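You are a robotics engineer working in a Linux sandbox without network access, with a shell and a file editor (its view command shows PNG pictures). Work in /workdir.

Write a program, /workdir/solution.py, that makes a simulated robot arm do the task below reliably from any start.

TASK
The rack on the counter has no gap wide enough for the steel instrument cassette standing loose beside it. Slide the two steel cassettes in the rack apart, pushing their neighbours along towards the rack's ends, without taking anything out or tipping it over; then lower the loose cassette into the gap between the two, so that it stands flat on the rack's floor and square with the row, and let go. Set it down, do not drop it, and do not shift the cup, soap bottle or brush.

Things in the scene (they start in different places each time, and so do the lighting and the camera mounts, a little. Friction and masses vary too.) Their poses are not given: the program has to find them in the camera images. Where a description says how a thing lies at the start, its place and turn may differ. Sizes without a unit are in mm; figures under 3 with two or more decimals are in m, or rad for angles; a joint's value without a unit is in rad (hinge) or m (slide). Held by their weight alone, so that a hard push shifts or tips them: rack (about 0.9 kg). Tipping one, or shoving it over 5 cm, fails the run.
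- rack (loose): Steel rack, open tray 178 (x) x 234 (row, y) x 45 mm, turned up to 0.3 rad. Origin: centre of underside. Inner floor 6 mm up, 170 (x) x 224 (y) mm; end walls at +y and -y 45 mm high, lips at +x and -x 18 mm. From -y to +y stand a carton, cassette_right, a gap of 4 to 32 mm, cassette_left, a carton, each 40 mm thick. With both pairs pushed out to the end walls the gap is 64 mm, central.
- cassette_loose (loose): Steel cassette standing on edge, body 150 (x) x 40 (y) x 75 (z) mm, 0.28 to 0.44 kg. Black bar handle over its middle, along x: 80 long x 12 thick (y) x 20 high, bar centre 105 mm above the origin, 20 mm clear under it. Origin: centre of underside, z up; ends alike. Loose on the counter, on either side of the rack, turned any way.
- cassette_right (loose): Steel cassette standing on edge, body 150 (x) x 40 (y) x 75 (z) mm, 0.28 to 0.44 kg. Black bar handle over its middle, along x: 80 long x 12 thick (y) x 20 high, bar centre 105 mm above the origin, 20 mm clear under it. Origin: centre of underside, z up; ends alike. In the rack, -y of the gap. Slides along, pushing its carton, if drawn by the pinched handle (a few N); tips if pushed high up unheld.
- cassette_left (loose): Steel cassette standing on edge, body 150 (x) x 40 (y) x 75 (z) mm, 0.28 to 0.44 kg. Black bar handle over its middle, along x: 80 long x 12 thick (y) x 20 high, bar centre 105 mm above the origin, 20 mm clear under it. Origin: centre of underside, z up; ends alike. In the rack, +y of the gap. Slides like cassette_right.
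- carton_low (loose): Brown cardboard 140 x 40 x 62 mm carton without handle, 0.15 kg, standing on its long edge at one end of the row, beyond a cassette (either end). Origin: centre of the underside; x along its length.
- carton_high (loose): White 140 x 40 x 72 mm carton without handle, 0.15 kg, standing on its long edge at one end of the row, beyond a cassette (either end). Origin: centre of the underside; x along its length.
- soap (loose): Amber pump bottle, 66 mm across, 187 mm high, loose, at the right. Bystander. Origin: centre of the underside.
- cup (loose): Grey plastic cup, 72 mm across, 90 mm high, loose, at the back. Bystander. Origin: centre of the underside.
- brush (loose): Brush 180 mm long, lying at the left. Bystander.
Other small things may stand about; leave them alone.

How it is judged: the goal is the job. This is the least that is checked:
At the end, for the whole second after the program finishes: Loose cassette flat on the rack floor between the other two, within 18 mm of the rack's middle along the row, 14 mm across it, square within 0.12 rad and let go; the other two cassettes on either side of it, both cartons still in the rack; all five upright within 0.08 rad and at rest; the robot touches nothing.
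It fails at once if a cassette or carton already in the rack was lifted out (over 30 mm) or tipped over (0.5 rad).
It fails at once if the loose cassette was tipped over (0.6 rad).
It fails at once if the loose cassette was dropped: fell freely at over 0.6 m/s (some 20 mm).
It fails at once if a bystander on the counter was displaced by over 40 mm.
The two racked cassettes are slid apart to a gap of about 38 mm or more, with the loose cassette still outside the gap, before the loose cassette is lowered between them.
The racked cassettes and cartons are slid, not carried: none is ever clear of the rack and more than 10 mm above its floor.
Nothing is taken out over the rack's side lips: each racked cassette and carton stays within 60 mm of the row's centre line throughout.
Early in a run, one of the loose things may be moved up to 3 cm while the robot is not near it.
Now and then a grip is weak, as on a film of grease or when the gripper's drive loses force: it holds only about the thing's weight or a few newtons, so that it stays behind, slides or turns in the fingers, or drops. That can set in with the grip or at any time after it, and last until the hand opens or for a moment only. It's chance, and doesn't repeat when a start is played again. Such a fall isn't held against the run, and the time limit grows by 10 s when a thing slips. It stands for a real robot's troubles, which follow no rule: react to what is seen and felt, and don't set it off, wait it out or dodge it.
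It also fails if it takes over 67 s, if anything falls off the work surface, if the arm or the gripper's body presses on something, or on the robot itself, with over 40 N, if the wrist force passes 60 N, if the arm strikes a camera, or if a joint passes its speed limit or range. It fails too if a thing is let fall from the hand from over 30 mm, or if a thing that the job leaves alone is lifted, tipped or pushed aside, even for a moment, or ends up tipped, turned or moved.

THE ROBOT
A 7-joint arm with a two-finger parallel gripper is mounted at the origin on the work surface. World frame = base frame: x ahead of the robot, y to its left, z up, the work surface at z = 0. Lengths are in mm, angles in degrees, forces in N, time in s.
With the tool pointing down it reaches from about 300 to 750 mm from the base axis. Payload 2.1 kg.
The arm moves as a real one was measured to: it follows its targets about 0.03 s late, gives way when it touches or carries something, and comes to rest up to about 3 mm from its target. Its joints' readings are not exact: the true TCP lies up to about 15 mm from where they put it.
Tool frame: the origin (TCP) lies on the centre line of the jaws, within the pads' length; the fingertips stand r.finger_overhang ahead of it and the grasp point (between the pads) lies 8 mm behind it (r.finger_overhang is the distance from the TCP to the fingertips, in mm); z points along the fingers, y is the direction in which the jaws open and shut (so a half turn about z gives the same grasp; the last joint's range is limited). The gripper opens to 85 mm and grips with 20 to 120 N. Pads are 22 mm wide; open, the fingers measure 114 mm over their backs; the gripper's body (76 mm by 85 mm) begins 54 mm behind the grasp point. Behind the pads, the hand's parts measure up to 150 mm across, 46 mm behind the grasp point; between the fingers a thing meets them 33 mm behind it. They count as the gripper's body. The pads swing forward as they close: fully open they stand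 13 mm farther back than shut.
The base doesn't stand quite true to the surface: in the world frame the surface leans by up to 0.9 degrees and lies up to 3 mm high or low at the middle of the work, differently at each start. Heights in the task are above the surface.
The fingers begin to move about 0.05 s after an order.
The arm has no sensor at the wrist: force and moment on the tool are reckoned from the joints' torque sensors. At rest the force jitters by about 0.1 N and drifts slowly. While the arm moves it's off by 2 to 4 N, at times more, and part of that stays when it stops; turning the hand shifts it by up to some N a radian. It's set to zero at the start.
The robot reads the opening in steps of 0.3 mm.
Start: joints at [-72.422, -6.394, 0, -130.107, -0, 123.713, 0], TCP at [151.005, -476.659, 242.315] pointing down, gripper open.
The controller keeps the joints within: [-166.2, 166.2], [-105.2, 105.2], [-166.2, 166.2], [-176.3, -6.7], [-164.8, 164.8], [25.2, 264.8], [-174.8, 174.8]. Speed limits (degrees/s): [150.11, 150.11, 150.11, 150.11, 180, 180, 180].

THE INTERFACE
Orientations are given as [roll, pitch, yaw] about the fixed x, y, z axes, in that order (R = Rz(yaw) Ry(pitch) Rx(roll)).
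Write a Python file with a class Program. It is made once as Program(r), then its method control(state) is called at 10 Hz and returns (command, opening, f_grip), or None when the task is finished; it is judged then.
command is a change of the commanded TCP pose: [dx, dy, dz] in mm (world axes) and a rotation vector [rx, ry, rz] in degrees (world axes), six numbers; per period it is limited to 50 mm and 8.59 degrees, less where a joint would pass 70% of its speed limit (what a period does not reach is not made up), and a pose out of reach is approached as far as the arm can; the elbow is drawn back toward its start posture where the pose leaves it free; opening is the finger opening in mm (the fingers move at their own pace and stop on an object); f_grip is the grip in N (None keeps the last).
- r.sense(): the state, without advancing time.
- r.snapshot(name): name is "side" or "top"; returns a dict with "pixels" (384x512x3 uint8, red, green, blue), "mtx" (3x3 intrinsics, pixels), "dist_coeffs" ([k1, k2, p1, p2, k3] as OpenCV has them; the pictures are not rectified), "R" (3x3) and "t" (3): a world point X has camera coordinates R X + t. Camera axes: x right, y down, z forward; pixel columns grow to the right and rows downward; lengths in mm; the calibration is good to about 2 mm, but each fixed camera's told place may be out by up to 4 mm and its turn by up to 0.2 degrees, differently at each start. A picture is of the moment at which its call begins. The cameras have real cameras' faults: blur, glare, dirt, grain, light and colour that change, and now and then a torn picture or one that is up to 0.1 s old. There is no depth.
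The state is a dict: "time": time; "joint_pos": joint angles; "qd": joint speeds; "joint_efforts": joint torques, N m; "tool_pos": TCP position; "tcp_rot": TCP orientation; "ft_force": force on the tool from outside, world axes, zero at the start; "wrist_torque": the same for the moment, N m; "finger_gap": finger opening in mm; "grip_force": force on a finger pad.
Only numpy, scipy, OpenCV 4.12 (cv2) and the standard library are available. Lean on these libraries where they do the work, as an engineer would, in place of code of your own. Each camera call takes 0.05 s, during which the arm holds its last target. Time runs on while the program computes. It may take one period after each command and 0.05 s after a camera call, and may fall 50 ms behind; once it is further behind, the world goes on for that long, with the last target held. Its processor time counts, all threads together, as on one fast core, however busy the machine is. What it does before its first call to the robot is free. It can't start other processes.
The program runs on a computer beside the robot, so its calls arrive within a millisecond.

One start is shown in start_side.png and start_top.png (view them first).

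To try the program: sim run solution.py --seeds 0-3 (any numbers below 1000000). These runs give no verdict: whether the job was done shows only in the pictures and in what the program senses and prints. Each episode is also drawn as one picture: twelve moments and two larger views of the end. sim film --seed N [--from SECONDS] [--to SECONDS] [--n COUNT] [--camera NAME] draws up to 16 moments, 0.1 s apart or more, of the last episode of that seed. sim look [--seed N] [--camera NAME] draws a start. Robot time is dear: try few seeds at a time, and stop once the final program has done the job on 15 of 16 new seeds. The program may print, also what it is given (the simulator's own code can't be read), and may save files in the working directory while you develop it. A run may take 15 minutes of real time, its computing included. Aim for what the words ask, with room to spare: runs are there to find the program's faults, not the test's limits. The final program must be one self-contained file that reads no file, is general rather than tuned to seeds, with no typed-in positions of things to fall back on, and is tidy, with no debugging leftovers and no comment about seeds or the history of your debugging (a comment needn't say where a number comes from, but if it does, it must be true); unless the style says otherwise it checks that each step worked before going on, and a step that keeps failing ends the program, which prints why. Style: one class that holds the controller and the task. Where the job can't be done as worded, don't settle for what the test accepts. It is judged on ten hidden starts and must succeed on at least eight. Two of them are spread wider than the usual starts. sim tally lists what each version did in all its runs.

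View /workdir/start_side.png

View /workdir/start_top.png

```bash
cd /workdir; ls -la; sim --help; sim run --help; sim look --help; sim film --help; nproc; python3 -c "import cv2,scipy,numpy;print(cv2.__version__,scipy.__version__,numpy.__version__)"
```

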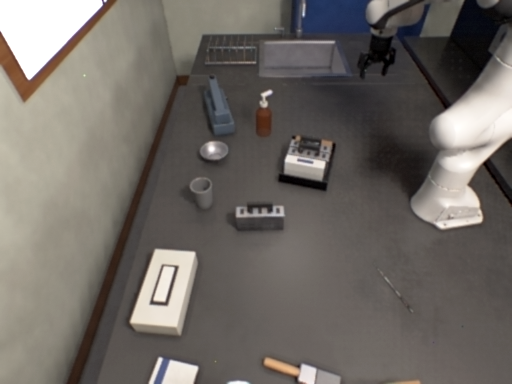

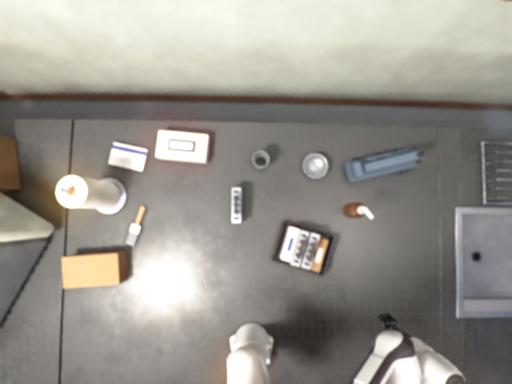

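```text
total 424
drwxr-xr-x  3 agent agent   4096 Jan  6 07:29 .
drwxr-xr-x 23 root  root    4096 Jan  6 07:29 ..
drwxr-xr-x  2 agent agent   4096 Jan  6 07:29 pics
-rw-r--r--  1 agent agent 208338 Jan  1  1970 start_side.png
-rw-r--r--  1 agent agent 210242 Jan  1  1970 start_top.png
usage: sim [-h] {run,look,film,tally} ...

positional arguments:
  {run,look,film,tally}

options:
  -h, --help            show this help message and exit
usage: sim run [-h] [--seeds SEEDS] [--film] program

positional arguments:
  program

options:
  -h, --help     show this help message and exit
  --seeds SEEDS
  --film
usage: sim look [-h] [--seed SEED] [--camera CAMERA]

options:
  -h, --help       show this help message and exit
  --seed SEED
  --camera CAMERA
usage: sim film [-h] [--seed SEED] [--from START] [--to STOP] [--n N]
                [--camera CAMERA]

options:
  -h, --help       show this help message and exit
  --seed SEED
  --from START
  --to STOP
  --n N
  --camera CAMERA
4
4.12.0 1.16.1 2.3.5
```

```bash
cd /workdir; mkdir -p data; cat > grab.py <<'E'
import numpy as np, pickle, os, time
class Program:
    def __init__(s,r):
        s.r=r
    def control(s,st):
        d={'state':st,'over':s.r.finger_overhang}
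        for n in ('top','side'):
            d[n]=[s.r.snapshot(n) for _ in range(5)]
        i=len(os.listdir('data'))
        pickle.dump(d,open('data/g%02d.pkl'%i,'wb'))
        print(i,st,s.r.finger_overhang,[a for a in dir(s.r) if a[0]!='_'])
        for n in ('top','side'):
            print({k:v for k,v in d[n][0].items() if k!='pixels'})
        return None
E
sim run grab.py --seeds 0-1; ls data pics; sim tally
```

```text
seed 0: ran (1.8 s)
  peaks (forces smoothed over 0.04 s; joint_speed as a share of its limit): {'wrist_N': 0.05, 'joint_speed': 0.0}
  printed:
    0 {'time': 0.0, 'joint_pos': array([-7.24219302e+01, -6.40884035e+00,  1.17034689e-04, -1.30215238e+02,
           -3.54550903e-03,  1.23736219e+02,  1.12670503e-04]), 'qd': array([-0.12358328, -0.07848222, -0.10633956, -0.03460881,  0.06384981,
            0.19195645,  0.03519403]), 'joint_efforts': array([ -0.07221759, -27.12303122,  -0.15968669,  23.62094549,
             0.66837882,   2.59171573,   0.11050293]), 'tool_pos': array([ 150.79923689, -476.0441011 ,  241.62442474]), 'tcp_rot': array([ 1.79997041e+02,  7.01785945e-02, -7.24199575e+01]), 'ft_force': array([0., 0., 0.]), 'wrist_torque': array([-0.00225132, -0.00145624, -0.00338634]), 'grip_force': 0.0, 'finger_gap': 85.39999999999999} 11.0 ['PlanningError', 'finger_overhang', 'sense', 'snapshot']
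    {'mtx': array([[266.97142857,   0.        , 258.7       ],
           [  0.        , 266.97142857, 196.52857143],
           [  0.        ,   0.        ,   1.        ]]), 'dist_coeffs': array([-0.0309,  0.    ,  0.    ,  0.    ,  0.    ]), 'R': array([[-0.00593555, -0.99996446, -0.00598774],
           [-0.99797874,  0.00630241, -0.06323534],
           [ 0.06327083,  0.0056003 , -0.99798068]]), 't': array([ -21.71340353,  617.19915787, 1142.21267321])}
    {'mtx': array([[338.624,   0.   , 255.5  ],
           [  0.   , 338.624, 191.5  ],
           [  0.   ,   0.   ,   1.   ]]), 'dist_coeffs': array([-0.05,  0.06,  0.  ,  0.  ,  0.  ]), 'R': array([[-0.99867839, -0.04949703,  0.01383873],
           [-0.04540813,  0.72362845, -0.6886944 ],
           [ 0.02407423, -0.68841261, -0.72491966]]), 't': array([ 615.03619966,   73.94161006, 1139.55360873])}
seed 1: ran (1.8 s)
  peaks (forces smoothed over 0.04 s; joint_speed as a share of its limit): {'wrist_N': 0.04, 'joint_speed': 0.0}
  printed:
    1 {'time': 0.0, 'joint_pos': array([-7.24218544e+01, -6.40856708e+00,  2.07309652e-05, -1.30215166e+02,
           -3.44082155e-03,  1.23736454e+02, -3.09294574e-05]), 'qd': array([-0.11012998, -0.03299161,  0.1402503 ,  0.09196165,  0.09769221,
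            0.09732602,  0.04517768]), 'joint_efforts': array([  0.31890594, -27.24018692,   0.27286572,  23.59140816,
             0.68408538,   2.58634727,   0.11008409]), 'tool_pos': array([ 150.79975219, -476.04518638,  241.62297105]), 'tcp_rot': array([ 1.79997139e+02,  7.01449176e-02, -7.24198919e+01]), 'ft_force': array([0., 0., 0.]), 'wrist_torque': array([ 0.00334167, -0.0076456 ,  0.00226203]), 'grip_force': 0.0, 'finger_gap': 85.39999999999999} 11.0 ['PlanningError', 'finger_overhang', 'sense', 'snapshot']
    {'mtx': array([[266.97142857,   0.        , 258.7       ],
           [  0.        , 266.97142857, 196.52857143],
           [  0.        ,   0.        ,   1.        ]]), 'dist_coeffs': array([-0.0309,  0.    ,  0.    ,  0.    ,  0.    ]), 'R': array([[-2.02258762e-02, -9.99795409e-01,  2.32004352e-04],
           [-9.97937514e-01,  2.01741496e-02, -6.09403167e-02],
           [ 6.09231684e-02, -1.46409715e-03, -9.98141385e-01]]), 't': array([-6.43963061e-01,  6.15334335e+02,  1.16431434e+03])}
    {'mtx': array([[338.624,   0.   , 255.5  ],
           [  0.   , 338.624, 191.5  ],
           [  0.   ,   0.   ,   1.   ]]), 'dist_coeffs': array([-0.05,  0.06,  0.  ,  0.  ,  0.  ]), 'R': array([[-0.99988603, -0.01481775, -0.00289257],
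           [-0.00873375,  0.72399136, -0.68975375],
           [ 0.01231479, -0.68964987, -0.72403826]]), 't': array([ 614.35414063,   39.77717555, 1165.21887346])}
2 run
data:
g00.pkl
g01.pkl

pics:
version 1, grab.py: 2 runs, on seeds 0-1; peak wrist force 0 N, highest fall 0 mm, largest shift of a thing to be left alone 0 mm
The program as it stands hasn't run.
```

```bash
cd /workdir; sed -i '/print(/d;/for n in (.top.,.side.):$/{x;s/^/x/;/^xx$/{x;d};x}' grab.py; cat grab.py; sim run grab.py --seeds 2-15 | grep -c ran; cat > mont.py <<'E'
import pickle,cv2,numpy as np,glob
def proj(c,P):
    return cv2.projectPoints(np.array(P,float).reshape(-1,3),cv2.Rodrigues(c['R'])[0],c['t'],c['mtx'],c['dist_coeffs'])[0].reshape(-1,2)
for n in ('top','side'):
  for part in (0,1):
    T=[]
    for f in sorted(glob.glob('data/g*.pkl'))[part*8:part*8+8]:
        d=pickle.load(open(f,'rb'))
        im=np.median([c['pixels'] for c in d[n]],0).astype(np.uint8)
        u,v=proj(d[n][0],[[520,0,0]])[0].astype(int)
        cr=im[v-80:v+70,u-110:u+110] if n=='top' else im[v-110:v+90,u-80:u+80]
        T.append(cv2.resize(cr,None,fx=3,fy=3,interpolation=cv2.INTER_CUBIC)[...,::-1])
    k=2 if n=='top' else 4
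    cv2.imwrite(f'm_{n}{part}.png',np.vstack([np.hstack(T[i:i+k]) for i in range(0,8,k)]))
E
python3 mont.py
```

View /workdir/m_top0.png

View /workdir/m_side0.png

```text
import numpy as np, pickle, os, time
class Program:
    def __init__(s,r):
        s.r=r
    def control(s,st):
        d={'state':st,'over':s.r.finger_overhang}
        for n in ('top','side'):
            d[n]=[s.r.snapshot(n) for _ in range(5)]
        i=len(os.listdir('data'))
        pickle.dump(d,open('data/g%02d.pkl'%i,'wb'))
        return None
14
```

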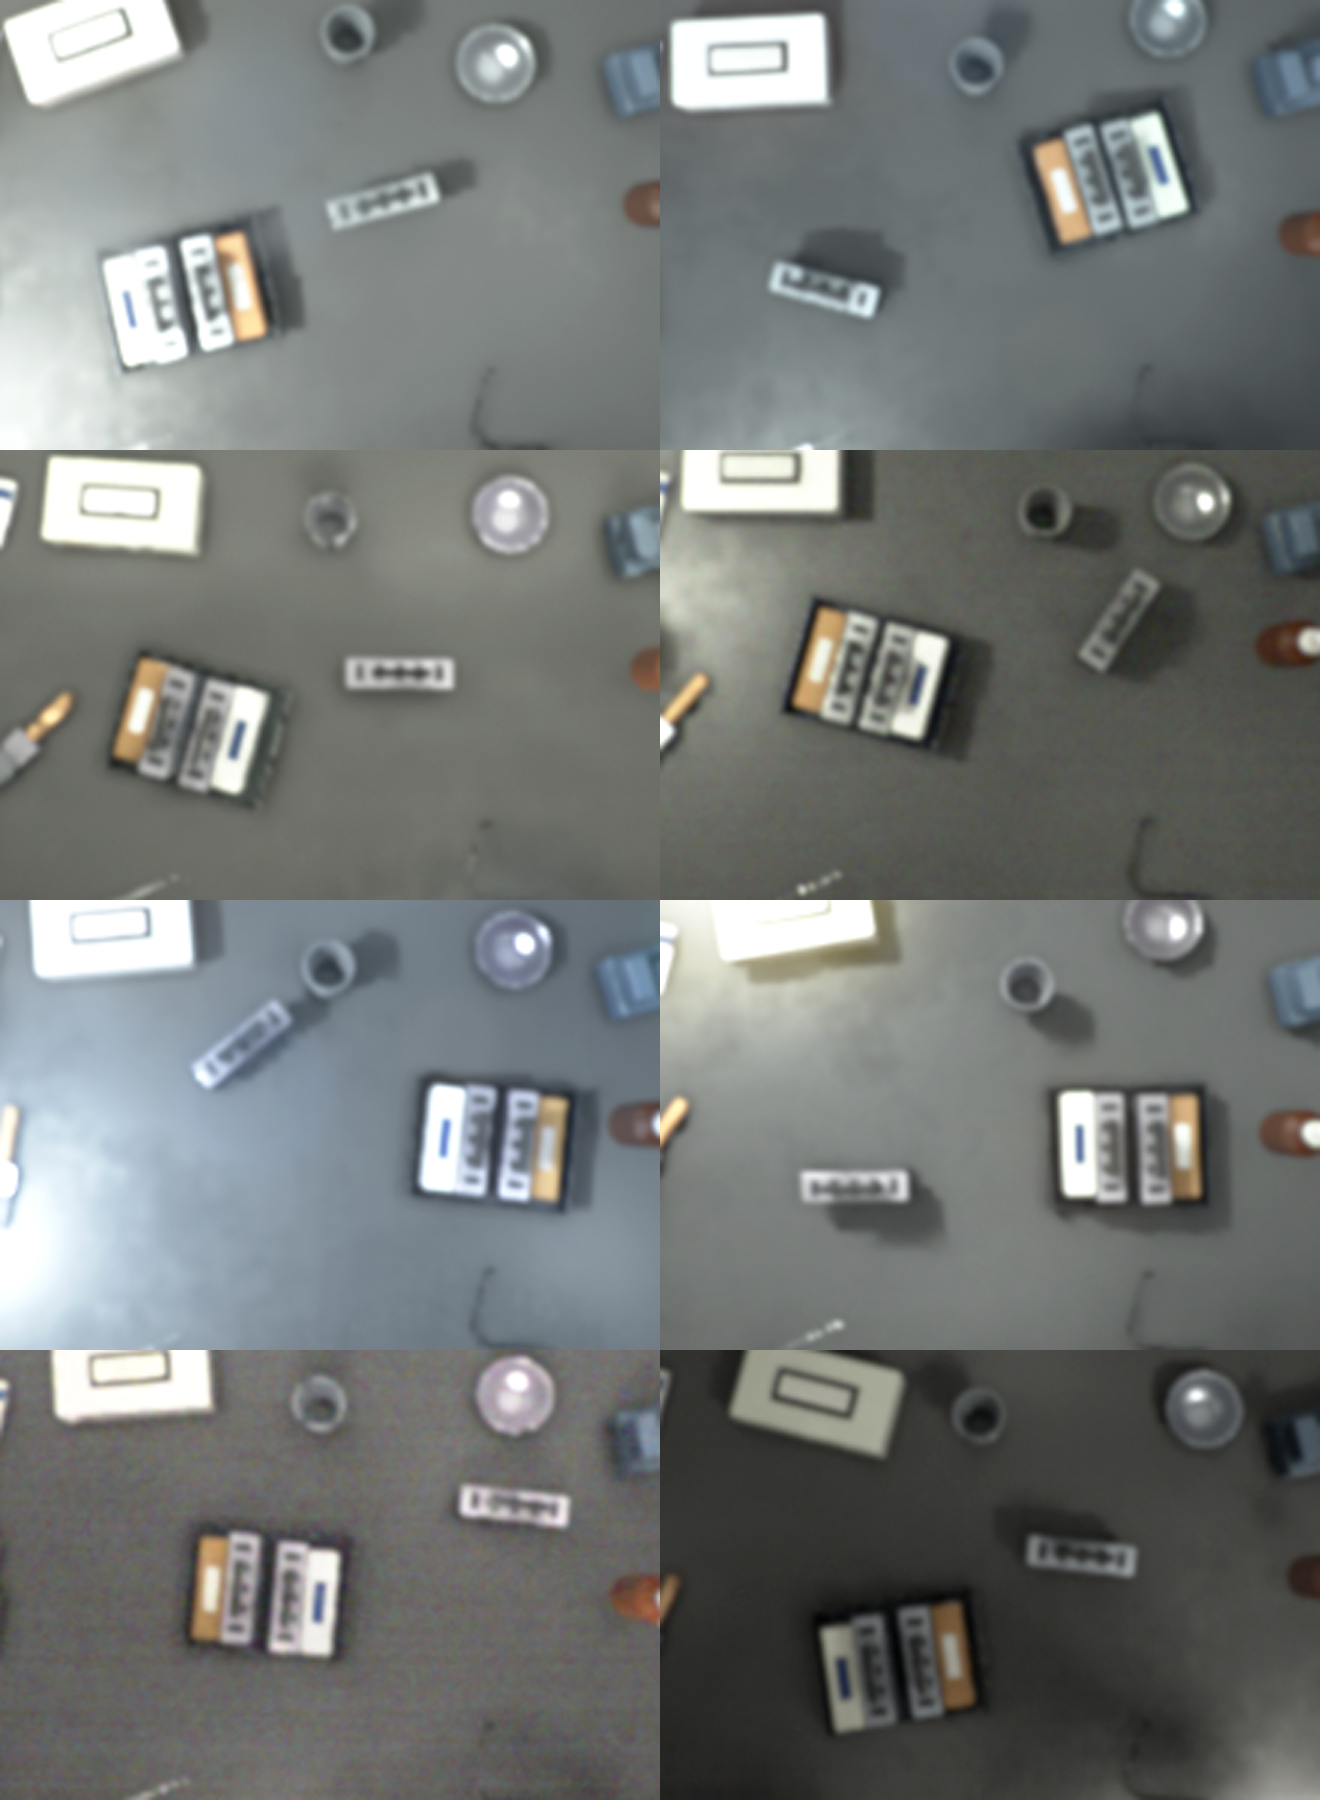

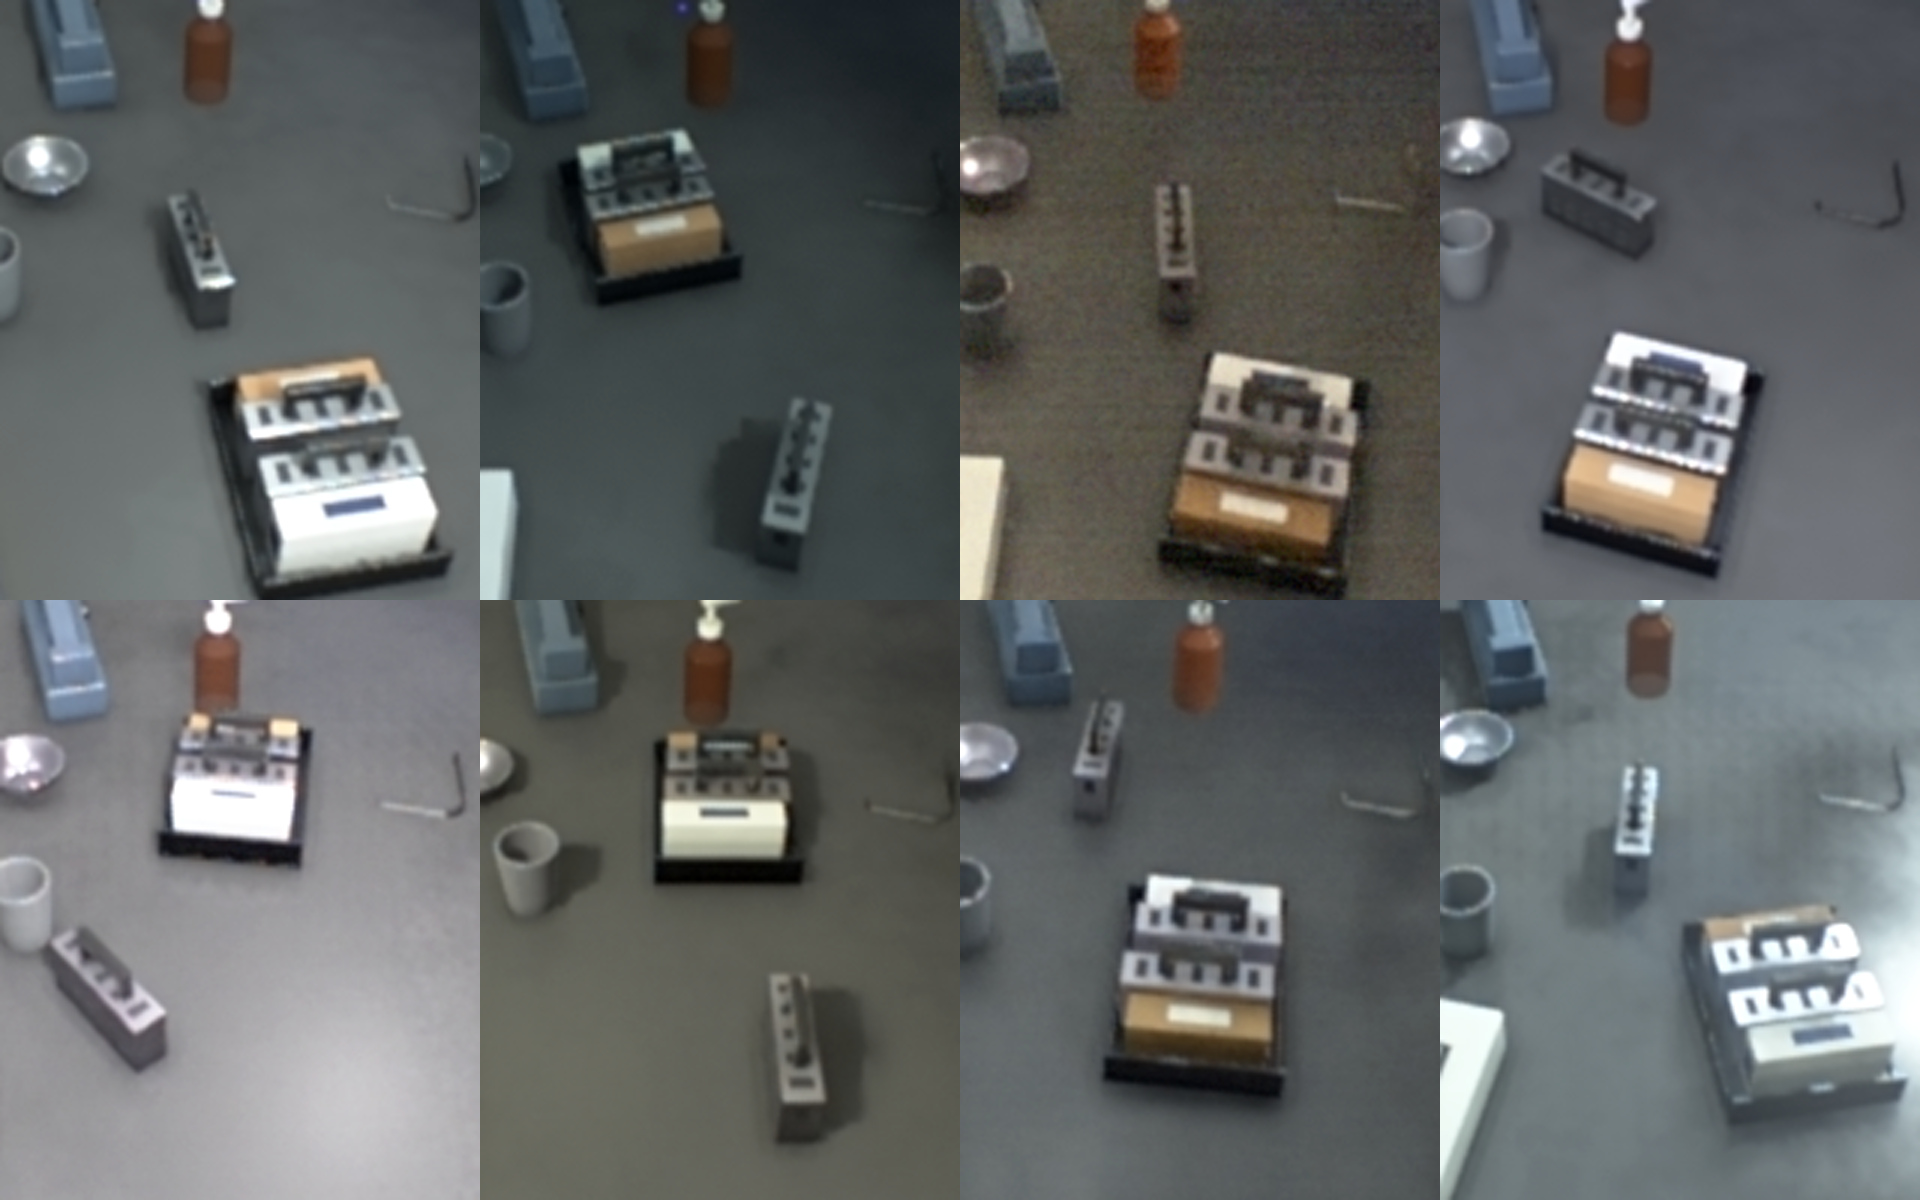

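View /workdir/m_top1.png

View /workdir/m_side1.png

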